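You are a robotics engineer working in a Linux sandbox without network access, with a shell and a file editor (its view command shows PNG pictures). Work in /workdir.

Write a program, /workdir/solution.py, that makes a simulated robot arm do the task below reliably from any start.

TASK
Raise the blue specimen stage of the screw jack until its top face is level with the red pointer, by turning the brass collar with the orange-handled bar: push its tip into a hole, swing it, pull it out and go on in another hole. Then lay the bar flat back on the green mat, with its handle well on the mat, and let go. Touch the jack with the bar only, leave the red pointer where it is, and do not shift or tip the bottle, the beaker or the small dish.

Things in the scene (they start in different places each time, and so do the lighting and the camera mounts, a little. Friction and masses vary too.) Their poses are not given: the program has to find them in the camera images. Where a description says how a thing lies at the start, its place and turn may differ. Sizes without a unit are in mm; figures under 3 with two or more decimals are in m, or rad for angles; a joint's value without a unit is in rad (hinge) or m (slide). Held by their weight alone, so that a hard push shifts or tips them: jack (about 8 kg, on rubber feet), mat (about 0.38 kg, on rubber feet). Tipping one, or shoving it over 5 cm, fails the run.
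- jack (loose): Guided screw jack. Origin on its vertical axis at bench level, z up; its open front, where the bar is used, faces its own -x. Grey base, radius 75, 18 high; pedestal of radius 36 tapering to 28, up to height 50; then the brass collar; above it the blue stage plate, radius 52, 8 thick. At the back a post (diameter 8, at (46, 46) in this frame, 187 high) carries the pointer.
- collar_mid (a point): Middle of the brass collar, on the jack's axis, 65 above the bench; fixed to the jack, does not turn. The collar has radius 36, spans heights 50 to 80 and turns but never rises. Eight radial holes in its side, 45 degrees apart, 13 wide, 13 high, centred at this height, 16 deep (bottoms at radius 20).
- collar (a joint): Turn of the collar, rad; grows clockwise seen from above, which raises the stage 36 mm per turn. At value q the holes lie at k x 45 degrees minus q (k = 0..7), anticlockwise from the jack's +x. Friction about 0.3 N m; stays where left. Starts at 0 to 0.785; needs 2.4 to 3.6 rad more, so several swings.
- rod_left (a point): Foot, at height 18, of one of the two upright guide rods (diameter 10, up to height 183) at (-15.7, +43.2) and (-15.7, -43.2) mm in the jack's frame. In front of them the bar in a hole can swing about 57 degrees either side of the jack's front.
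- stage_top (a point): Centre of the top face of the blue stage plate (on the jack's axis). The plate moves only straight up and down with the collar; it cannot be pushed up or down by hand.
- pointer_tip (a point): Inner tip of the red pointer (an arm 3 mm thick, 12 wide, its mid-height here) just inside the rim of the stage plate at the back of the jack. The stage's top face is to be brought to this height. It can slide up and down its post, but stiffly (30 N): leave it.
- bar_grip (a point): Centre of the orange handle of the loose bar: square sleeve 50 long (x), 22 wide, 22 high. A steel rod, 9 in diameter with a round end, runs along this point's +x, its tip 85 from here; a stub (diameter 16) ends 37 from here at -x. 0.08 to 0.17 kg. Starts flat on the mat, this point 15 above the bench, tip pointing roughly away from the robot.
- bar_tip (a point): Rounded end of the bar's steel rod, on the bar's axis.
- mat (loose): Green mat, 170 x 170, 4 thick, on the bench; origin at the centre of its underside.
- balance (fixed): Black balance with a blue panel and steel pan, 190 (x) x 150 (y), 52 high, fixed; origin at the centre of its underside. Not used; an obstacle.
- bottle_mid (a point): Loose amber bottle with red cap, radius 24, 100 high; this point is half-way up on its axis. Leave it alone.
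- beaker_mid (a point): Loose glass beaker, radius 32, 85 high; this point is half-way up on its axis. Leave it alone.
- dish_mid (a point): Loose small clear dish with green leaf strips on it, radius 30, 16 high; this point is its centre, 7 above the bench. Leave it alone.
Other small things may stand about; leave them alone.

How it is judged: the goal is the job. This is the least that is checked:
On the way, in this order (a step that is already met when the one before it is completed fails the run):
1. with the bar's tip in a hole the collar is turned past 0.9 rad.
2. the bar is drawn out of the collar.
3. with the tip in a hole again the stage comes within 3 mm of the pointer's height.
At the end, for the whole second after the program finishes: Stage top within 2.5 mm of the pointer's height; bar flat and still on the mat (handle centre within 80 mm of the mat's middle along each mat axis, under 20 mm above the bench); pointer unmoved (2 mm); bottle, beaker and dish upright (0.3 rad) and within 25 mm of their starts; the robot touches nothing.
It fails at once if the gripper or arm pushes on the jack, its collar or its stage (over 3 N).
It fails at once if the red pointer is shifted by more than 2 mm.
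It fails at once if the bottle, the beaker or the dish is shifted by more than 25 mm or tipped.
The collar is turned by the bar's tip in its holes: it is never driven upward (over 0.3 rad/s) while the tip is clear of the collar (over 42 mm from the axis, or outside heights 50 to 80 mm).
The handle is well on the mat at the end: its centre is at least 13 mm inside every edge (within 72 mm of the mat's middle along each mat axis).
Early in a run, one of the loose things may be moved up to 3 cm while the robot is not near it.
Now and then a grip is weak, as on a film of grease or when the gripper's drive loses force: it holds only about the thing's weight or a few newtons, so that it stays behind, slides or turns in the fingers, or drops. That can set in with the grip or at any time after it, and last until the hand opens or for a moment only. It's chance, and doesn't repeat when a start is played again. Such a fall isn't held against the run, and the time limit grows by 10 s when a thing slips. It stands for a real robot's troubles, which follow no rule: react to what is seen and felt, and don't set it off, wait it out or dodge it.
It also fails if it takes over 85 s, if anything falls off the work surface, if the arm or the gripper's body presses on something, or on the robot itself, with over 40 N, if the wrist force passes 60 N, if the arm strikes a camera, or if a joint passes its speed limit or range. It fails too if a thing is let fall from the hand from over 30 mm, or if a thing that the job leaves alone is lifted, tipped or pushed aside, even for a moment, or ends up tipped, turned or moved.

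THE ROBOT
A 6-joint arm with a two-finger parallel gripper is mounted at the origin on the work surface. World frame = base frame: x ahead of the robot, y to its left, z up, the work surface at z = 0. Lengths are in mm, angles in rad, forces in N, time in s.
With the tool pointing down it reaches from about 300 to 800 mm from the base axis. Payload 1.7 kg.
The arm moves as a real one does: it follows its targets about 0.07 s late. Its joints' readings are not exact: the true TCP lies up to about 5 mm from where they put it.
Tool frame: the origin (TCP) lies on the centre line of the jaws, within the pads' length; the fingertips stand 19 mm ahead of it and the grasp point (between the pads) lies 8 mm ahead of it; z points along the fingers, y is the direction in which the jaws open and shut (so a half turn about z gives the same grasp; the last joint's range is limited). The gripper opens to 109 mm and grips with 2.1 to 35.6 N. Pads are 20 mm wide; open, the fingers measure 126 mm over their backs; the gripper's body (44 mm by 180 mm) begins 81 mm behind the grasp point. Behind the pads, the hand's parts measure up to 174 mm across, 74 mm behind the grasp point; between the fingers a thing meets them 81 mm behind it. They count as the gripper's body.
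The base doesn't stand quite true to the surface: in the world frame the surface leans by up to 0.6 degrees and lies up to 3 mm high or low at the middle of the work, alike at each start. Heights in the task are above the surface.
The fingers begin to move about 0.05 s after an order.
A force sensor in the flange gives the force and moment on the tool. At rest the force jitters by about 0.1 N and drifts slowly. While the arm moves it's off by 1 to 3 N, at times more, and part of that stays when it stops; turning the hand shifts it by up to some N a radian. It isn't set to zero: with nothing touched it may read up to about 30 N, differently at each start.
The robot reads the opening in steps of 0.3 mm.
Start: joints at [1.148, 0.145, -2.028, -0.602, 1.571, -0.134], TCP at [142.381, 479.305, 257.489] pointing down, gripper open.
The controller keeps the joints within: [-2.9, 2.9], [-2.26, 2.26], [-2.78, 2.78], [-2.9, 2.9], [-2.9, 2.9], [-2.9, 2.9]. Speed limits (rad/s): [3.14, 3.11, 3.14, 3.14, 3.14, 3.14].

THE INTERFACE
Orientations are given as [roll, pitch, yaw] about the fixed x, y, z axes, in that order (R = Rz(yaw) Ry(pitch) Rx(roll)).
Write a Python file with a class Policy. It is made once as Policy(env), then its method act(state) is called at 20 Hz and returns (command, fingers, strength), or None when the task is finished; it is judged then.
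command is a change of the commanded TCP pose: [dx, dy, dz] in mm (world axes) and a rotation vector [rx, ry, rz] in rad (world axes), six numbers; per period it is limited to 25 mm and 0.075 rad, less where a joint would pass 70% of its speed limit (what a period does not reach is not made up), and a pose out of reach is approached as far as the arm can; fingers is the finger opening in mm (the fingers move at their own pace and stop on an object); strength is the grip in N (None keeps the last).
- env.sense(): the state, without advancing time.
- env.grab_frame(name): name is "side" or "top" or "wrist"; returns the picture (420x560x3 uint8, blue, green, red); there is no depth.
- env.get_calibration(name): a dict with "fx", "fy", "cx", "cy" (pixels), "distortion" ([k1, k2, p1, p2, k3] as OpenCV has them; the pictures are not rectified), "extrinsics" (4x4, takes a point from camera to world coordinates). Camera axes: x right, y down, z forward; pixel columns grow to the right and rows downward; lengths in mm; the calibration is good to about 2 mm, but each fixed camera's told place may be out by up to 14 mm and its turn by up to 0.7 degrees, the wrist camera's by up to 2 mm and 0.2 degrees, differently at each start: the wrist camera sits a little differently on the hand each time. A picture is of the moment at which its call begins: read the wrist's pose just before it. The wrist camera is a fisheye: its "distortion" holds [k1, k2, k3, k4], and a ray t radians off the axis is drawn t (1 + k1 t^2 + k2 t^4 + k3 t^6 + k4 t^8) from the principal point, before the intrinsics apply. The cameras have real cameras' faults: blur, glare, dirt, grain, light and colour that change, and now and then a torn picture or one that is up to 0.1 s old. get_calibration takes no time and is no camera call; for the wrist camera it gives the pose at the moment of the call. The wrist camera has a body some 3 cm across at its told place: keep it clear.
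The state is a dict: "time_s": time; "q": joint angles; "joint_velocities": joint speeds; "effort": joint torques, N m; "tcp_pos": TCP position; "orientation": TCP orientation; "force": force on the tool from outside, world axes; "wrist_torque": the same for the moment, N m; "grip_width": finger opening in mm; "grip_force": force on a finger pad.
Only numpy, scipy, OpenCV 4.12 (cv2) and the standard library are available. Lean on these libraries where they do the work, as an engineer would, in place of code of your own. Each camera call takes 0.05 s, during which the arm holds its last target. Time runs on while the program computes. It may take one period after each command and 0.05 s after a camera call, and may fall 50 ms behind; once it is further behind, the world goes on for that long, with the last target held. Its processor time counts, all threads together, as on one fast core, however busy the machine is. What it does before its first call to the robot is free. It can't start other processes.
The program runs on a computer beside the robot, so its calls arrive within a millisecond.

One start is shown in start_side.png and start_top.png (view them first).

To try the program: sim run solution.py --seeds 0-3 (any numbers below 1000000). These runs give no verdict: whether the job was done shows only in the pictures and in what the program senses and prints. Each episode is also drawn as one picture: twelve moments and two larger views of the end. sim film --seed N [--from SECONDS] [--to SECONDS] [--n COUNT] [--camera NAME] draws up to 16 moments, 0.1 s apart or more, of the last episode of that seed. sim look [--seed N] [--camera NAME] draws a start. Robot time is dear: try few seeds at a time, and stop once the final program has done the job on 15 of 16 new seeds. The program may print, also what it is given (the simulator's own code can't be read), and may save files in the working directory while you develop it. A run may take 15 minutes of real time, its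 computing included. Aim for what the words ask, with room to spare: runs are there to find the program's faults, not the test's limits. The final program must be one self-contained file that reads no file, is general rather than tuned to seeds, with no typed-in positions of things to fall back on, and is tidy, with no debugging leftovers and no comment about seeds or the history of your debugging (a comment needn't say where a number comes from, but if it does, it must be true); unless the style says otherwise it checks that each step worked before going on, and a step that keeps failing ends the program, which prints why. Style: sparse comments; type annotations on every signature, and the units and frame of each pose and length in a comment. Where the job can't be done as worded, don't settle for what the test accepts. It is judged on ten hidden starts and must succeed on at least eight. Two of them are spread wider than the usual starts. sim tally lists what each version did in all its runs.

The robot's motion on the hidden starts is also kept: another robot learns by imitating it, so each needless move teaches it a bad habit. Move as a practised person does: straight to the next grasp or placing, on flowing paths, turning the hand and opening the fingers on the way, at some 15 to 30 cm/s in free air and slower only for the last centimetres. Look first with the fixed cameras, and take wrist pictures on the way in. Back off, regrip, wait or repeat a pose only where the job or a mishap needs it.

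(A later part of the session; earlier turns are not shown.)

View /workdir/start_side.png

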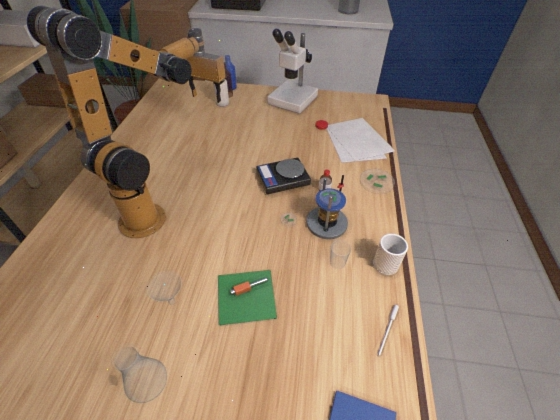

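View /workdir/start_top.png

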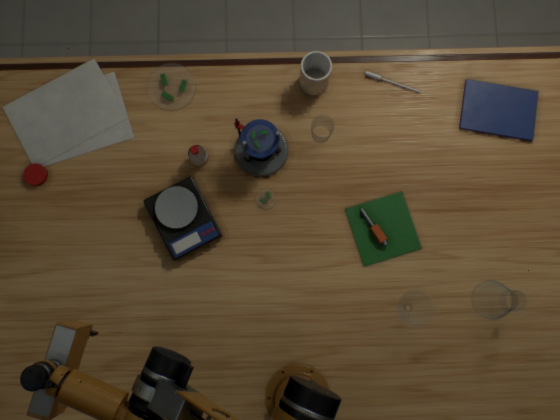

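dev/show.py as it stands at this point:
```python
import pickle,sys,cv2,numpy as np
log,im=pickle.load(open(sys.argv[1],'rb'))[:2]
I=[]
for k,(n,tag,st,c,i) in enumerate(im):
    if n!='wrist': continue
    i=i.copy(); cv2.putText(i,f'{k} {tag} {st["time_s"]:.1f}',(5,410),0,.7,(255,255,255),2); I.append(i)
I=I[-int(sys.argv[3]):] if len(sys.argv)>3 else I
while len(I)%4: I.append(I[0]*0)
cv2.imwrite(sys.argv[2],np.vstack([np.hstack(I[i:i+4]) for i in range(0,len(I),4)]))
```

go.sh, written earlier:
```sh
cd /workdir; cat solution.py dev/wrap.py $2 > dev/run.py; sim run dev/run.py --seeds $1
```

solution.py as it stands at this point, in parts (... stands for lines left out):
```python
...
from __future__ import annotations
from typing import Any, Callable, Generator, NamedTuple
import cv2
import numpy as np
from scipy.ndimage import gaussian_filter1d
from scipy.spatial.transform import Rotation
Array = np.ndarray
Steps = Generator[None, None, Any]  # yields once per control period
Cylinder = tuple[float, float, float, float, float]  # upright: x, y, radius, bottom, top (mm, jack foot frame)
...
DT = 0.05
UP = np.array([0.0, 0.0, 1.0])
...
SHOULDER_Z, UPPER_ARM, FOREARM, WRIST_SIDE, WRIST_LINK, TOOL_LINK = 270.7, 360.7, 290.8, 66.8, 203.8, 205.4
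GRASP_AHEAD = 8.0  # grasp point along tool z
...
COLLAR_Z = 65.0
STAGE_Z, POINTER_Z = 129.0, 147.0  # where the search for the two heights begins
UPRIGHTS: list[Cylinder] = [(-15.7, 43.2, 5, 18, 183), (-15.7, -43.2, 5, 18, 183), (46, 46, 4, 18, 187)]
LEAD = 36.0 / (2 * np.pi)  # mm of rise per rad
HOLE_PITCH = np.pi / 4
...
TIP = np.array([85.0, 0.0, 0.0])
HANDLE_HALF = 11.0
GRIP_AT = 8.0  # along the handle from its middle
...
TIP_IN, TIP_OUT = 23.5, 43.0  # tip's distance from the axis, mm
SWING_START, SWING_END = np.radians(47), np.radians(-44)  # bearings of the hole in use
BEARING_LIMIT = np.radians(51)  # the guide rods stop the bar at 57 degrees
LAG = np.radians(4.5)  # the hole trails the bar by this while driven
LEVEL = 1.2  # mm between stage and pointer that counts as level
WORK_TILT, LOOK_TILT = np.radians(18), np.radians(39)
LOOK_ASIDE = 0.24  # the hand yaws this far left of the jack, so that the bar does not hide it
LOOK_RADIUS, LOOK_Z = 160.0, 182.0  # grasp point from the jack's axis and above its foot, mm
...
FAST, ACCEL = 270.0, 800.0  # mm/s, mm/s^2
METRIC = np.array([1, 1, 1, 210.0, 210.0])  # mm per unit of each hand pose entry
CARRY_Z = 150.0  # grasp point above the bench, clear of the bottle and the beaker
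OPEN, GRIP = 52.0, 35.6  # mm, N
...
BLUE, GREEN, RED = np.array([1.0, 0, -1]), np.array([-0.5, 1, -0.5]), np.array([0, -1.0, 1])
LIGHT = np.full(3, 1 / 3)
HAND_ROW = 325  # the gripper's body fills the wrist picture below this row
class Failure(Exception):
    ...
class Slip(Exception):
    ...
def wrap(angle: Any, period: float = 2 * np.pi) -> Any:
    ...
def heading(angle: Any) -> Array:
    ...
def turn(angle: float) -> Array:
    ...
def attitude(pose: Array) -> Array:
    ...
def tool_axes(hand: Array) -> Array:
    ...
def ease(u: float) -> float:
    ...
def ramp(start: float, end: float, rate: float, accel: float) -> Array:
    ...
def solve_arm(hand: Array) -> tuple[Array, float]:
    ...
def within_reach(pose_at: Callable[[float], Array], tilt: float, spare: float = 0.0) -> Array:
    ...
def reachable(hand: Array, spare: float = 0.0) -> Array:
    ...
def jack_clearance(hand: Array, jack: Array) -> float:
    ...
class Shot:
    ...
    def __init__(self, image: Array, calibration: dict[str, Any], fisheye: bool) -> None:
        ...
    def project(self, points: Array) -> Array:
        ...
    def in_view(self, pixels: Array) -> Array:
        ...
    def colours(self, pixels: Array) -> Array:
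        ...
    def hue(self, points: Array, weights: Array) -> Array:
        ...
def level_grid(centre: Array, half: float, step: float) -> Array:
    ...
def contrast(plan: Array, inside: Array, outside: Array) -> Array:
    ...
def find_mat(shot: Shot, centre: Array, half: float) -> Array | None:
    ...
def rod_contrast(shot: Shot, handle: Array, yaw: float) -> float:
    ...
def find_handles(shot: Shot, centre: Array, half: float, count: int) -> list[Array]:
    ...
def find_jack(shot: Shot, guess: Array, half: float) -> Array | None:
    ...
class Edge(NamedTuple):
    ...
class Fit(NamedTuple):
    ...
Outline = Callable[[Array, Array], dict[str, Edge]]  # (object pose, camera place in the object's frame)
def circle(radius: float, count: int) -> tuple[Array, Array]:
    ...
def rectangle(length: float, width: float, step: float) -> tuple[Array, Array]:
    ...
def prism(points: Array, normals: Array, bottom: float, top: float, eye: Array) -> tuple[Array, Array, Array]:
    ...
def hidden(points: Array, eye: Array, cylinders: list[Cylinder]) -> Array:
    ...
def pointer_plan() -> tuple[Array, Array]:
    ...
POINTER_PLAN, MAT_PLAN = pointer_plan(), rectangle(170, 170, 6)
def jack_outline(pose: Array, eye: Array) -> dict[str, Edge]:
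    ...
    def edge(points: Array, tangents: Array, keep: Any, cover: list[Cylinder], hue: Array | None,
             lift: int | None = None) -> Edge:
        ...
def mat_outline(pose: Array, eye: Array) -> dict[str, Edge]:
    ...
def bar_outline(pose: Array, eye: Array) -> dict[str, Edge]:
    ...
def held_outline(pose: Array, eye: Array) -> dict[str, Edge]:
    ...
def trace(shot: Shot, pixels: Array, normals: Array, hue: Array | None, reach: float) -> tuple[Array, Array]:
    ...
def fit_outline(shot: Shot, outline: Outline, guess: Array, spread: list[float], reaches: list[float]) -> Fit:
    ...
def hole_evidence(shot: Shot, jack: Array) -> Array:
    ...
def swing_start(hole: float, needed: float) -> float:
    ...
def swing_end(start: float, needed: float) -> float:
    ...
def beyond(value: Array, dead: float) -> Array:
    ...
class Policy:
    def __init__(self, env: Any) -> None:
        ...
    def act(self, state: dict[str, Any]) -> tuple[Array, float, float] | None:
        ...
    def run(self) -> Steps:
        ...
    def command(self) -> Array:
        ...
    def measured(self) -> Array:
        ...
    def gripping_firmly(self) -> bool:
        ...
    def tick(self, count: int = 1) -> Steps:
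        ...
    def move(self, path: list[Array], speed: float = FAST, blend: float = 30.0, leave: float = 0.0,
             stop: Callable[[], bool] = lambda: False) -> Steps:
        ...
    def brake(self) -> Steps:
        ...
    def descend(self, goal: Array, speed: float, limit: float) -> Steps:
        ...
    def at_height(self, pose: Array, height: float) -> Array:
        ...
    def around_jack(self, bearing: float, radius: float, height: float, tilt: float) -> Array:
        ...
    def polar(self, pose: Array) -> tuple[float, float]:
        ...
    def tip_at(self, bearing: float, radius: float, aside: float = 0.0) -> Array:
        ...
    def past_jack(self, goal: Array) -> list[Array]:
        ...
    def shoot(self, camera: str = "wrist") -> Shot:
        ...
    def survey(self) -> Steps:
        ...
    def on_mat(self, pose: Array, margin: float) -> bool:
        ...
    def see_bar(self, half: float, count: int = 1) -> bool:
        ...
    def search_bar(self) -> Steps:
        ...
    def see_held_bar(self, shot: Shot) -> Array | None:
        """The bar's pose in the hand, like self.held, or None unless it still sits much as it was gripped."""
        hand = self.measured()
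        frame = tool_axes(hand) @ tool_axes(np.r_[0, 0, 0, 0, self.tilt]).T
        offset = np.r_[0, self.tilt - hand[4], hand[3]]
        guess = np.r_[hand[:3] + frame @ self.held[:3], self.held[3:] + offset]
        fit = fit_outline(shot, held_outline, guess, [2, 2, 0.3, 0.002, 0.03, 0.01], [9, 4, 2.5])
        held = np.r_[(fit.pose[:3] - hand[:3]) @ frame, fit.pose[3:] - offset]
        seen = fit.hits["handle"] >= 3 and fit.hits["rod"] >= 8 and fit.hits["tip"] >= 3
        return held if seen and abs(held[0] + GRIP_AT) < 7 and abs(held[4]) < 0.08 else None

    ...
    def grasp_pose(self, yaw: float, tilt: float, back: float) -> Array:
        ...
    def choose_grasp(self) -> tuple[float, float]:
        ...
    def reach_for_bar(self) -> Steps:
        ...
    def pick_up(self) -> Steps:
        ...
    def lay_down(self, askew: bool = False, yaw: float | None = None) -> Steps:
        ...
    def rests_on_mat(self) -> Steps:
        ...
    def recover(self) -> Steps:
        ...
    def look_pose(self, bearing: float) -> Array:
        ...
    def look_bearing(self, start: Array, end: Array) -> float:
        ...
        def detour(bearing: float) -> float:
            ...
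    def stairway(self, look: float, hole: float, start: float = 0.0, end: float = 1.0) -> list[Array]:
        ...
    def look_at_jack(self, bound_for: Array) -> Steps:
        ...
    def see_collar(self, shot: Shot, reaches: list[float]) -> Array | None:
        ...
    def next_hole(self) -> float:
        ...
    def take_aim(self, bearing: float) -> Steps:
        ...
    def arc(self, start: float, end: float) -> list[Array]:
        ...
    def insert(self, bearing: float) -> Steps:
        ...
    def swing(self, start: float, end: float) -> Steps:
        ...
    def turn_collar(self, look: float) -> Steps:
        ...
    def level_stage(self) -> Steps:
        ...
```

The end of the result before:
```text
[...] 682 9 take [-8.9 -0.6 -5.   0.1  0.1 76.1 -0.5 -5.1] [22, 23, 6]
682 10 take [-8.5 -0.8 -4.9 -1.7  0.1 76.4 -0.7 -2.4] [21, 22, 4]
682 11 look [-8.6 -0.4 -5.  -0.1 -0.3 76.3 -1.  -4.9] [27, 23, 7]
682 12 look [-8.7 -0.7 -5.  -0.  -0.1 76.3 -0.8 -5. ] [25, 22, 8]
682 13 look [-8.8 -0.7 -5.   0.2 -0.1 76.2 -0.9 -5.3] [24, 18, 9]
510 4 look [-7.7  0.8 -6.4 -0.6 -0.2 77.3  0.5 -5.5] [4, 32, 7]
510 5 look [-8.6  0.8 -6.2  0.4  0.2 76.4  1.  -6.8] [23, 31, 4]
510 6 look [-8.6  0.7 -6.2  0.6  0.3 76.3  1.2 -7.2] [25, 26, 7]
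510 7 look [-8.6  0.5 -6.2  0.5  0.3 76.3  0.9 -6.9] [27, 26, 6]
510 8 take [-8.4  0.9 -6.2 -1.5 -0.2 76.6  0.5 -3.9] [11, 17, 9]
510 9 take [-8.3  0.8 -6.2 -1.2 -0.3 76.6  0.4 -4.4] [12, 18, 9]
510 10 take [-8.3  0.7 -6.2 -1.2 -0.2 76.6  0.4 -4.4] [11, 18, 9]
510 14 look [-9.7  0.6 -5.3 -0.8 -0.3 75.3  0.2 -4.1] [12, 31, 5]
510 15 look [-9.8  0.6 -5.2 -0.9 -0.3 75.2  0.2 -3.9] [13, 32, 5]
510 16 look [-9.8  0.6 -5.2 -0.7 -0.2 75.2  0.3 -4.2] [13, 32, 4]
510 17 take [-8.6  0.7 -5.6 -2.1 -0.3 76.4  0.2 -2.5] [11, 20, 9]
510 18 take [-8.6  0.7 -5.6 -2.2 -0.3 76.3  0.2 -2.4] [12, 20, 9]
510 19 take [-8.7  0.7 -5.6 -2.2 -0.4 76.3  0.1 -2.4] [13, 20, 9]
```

```bash
cd /workdir; python3 - <<'E'
s=open('solution.py').read()
s=s.replace('''        seen = fit.hits["handle"] >= 3 and fit.hits["rod"] >= 8 and fit.hits["tip"] >= 3
        return held if seen and abs(held[0] + GRIP_AT) < 7 and abs(held[4]) < 0.08 else None
''','''        seen = fit.hits["handle"] >= 3 and fit.hits["rod"] + fit.hits["tip"] >= 14
        if not seen or abs(held[0] + GRIP_AT) > 7 or abs(held[4]) > 0.085:
            return None
        return np.r_[held[:2], self.held[2], 0, beyond(held[4], 0.04), 0]  # pitch is hard to see from above
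''')
open('solution.py','w').write(s)
E
bash dev/go.sh 12; bash dev/go.sh 37; bash dev/go.sh 39
```

```text
seed 12: ran (26.22 s, 0.23 s of it while the program computed)
  peaks (forces smoothed over 0.04 s; joint_speed as a share of its limit): {'wrist_N': 14.3, 'joint_speed': 0.57}
  printed:
      0.0-  4.8 pick_up bar [533.1 432.4  11.8  -0.2   0.  -36.4] mat [527.6 421.9   0.8] held [-7.9 -0.  -5.8] tilt 9 None
      4.8-  6.5 look_at_jack at -65 jack [487.7 113.5  55.6   0.    0.  -14.  132.1 150.1] gap 17.91 hole 29
      9.2-  9.3 take_aim 26.0->26.0 jack [487.5 119.5  60.6] held [-8.7  0.3 -5.8  0.   0.   0. ]
      9.3-  9.9 insert 26.0 -> 26.0 lift 0.0
      9.9- 12.1 swing 26.0 -> -44.0 lift 0.0 True
     14.0- 14.1 take_aim 46.0->46.0 jack [487.3 119.8  60.2] held [-8.3  0.3 -5.8  0.   0.   0. ]
     14.1- 14.7 insert 46.0 -> 46.0 lift 0.0
     14.7- 17.2 swing 46.0 -> -40.2 lift 0.0 True
     18.4- 18.5 take_aim 4.8->6.0 jack [487.5 118.4  60.6] held [-8.3  0.3 -5.8  0.   0.   0. ]
     18.5- 19.1 insert 6.0 -> 6.0 lift 0.0
     19.1- 20.5 swing 6.0 -> -16.9 lift 0.0 True
     20.5- 21.7 look_at_jack at -60 jack [488.4 115.   56.9   0.    0.  -14.1 146.4 148.2] gap 0.68 hole 36
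     21.7- 24.8 lay_down 
     24.8- 24.9 rests_on_mat bar [519.5 435.7  12.    0.    0.  -59.8] mat [527.5 421.6   1. ] held [-8.3  0.3 -5.8] tilt 9 True
    data/r_1799217552_487.pkl
seed 12 drawn, picture: /workdir/pics/film_10_12.png
1 run
seed 37: ran (25.55 s, 0.15 s of it while the program computed)
  peaks (forces smoothed over 0.04 s; joint_speed as a share of its limit): {'wrist_N': 11.34, 'joint_speed': 0.6}
  printed:
      0.0-  3.8 pick_up bar [431.8 279.    8.2  -0.1   0.   -4.3] mat [406.  241.8  -2.8] held [-8.2 -0.  -7.7] tilt 18 None
      3.8-  6.0 look_at_jack at -55 jack [511.  -54.4  57.7   0.    0.    1.7 131.  147.3] gap 16.03 hole 8
      8.2-  8.2 take_aim 8.0->9.0 jack [511.  -51.   57.8] held [-7.8  0.9 -7.7  0.   0.   0. ]
      8.2-  8.8 insert 9.0 -> 9.0 lift 0.0
      8.8- 10.8 swing 9.0 -> -44.0 lift 0.0 True
     12.7- 12.9 take_aim 46.0->49.0 jack [510.2 -49.2  56.1] held [-6.5 -0.6 -7.7  0.   0.   0. ]
     12.9- 13.6 insert 49.0 -> 49.0 lift 0.0
     13.6- 16.1 swing 49.0 -> -35.4 lift 0.0 True
     17.2- 17.4 take_aim 9.6->13.0 jack [511.  -50.3  57.1] held [-6.5 -1.9 -7.7  0.   0.   0. ]
     17.4- 17.9 insert 13.0 -> 13.0 lift 0.0
     17.9- 19.6 swing 13.0 -> -9.9 lift 0.0 True
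     19.6- 20.8 look_at_jack at -55 jack [511.1 -54.5  57.2   0.    0.    1.8 147.3 147.9] gap 0.82 hole 40
     20.8- 24.0 lay_down 
     24.0- 24.1 rests_on_mat bar [397.7 251.3   8.1  -0.1   0.  -43.8] mat [406.  241.4  -2.9] held [-6.5 -1.9 -7.7] tilt 18 True
    data/r_1799217603_511.pkl
seed 37 drawn, picture: /workdir/pics/film_11_37.png
1 run
seed 39: ran (26.22 s, 0.37 s of it while the program computed)
  peaks (forces smoothed over 0.04 s; joint_speed as a share of its limit): {'wrist_N': 13.1, 'joint_speed': 0.46}
  printed:
      0.0-  5.9 pick_up bar [ 415.1 -266.7    7.2   -0.    -0.    39.3] mat [ 398.4 -311.    -3.8] held [-8.4 -0.  -7.7] tilt 18 None
      5.9-  7.5 look_at_jack at 35 jack [669.4 -39.9  56.    0.    0.   -6.2 131.3 149.1] gap 17.79 hole 20
      8.9-  9.0 take_aim 20.0->20.0 jack [668.5 -42.6  57.8] held [-8.8 -0.7 -7.7  0.   0.   0. ]
      9.0-  9.6 insert 20.0 -> 20.0 lift 0.0
      9.6- 11.8 swing 20.0 -> -44.0 lift 0.0 True
     13.6- 13.7 take_aim 46.0->48.0 jack [668.7 -41.4  57.3] held [-9.7 -0.7 -7.7  0.   0.   0. ]
     13.7- 14.3 insert 48.0 -> 48.0 lift -0.1
     14.3- 17.0 swing 48.0 -> -43.0 lift -0.1 True
     18.1- 18.2 take_aim 2.0->3.0 jack [668.1 -43.6  58. ] held [-9.1 -0.7 -7.7  0.   0.   0. ]
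     18.2- 18.8 insert 3.0 -> 3.0 lift -0.1
     18.8- 20.2 swing 3.0 -> -19.9 lift -0.1 True
     20.2- 21.5 look_at_jack at 20 jack [670.7 -40.8  53.2   0.    0.   -5.5 148.2 149.1] gap 0.77 hole 35
     21.5- 24.8 lay_down 
     24.8- 24.9 rests_on_mat bar [ 383.8 -317.4    7.8    0.     0.    25.2] mat [ 398.3 -310.7   -3.2] held [-9.1 -0.7 -7.7] tilt 18 True
    data/r_1799217691_668.pkl
seed 39 drawn, picture: /workdir/pics/film_12_39.png
1 run
```

View /workdir/pics/film_11_37.png

```bash
cd /workdir; python3 dev/plot.py data/r_1799217603_511.pkl; python3 dev/show.py data/r_1799217691_668.pkl z.png
```

View /workdir/m.png

View /workdir/z.png

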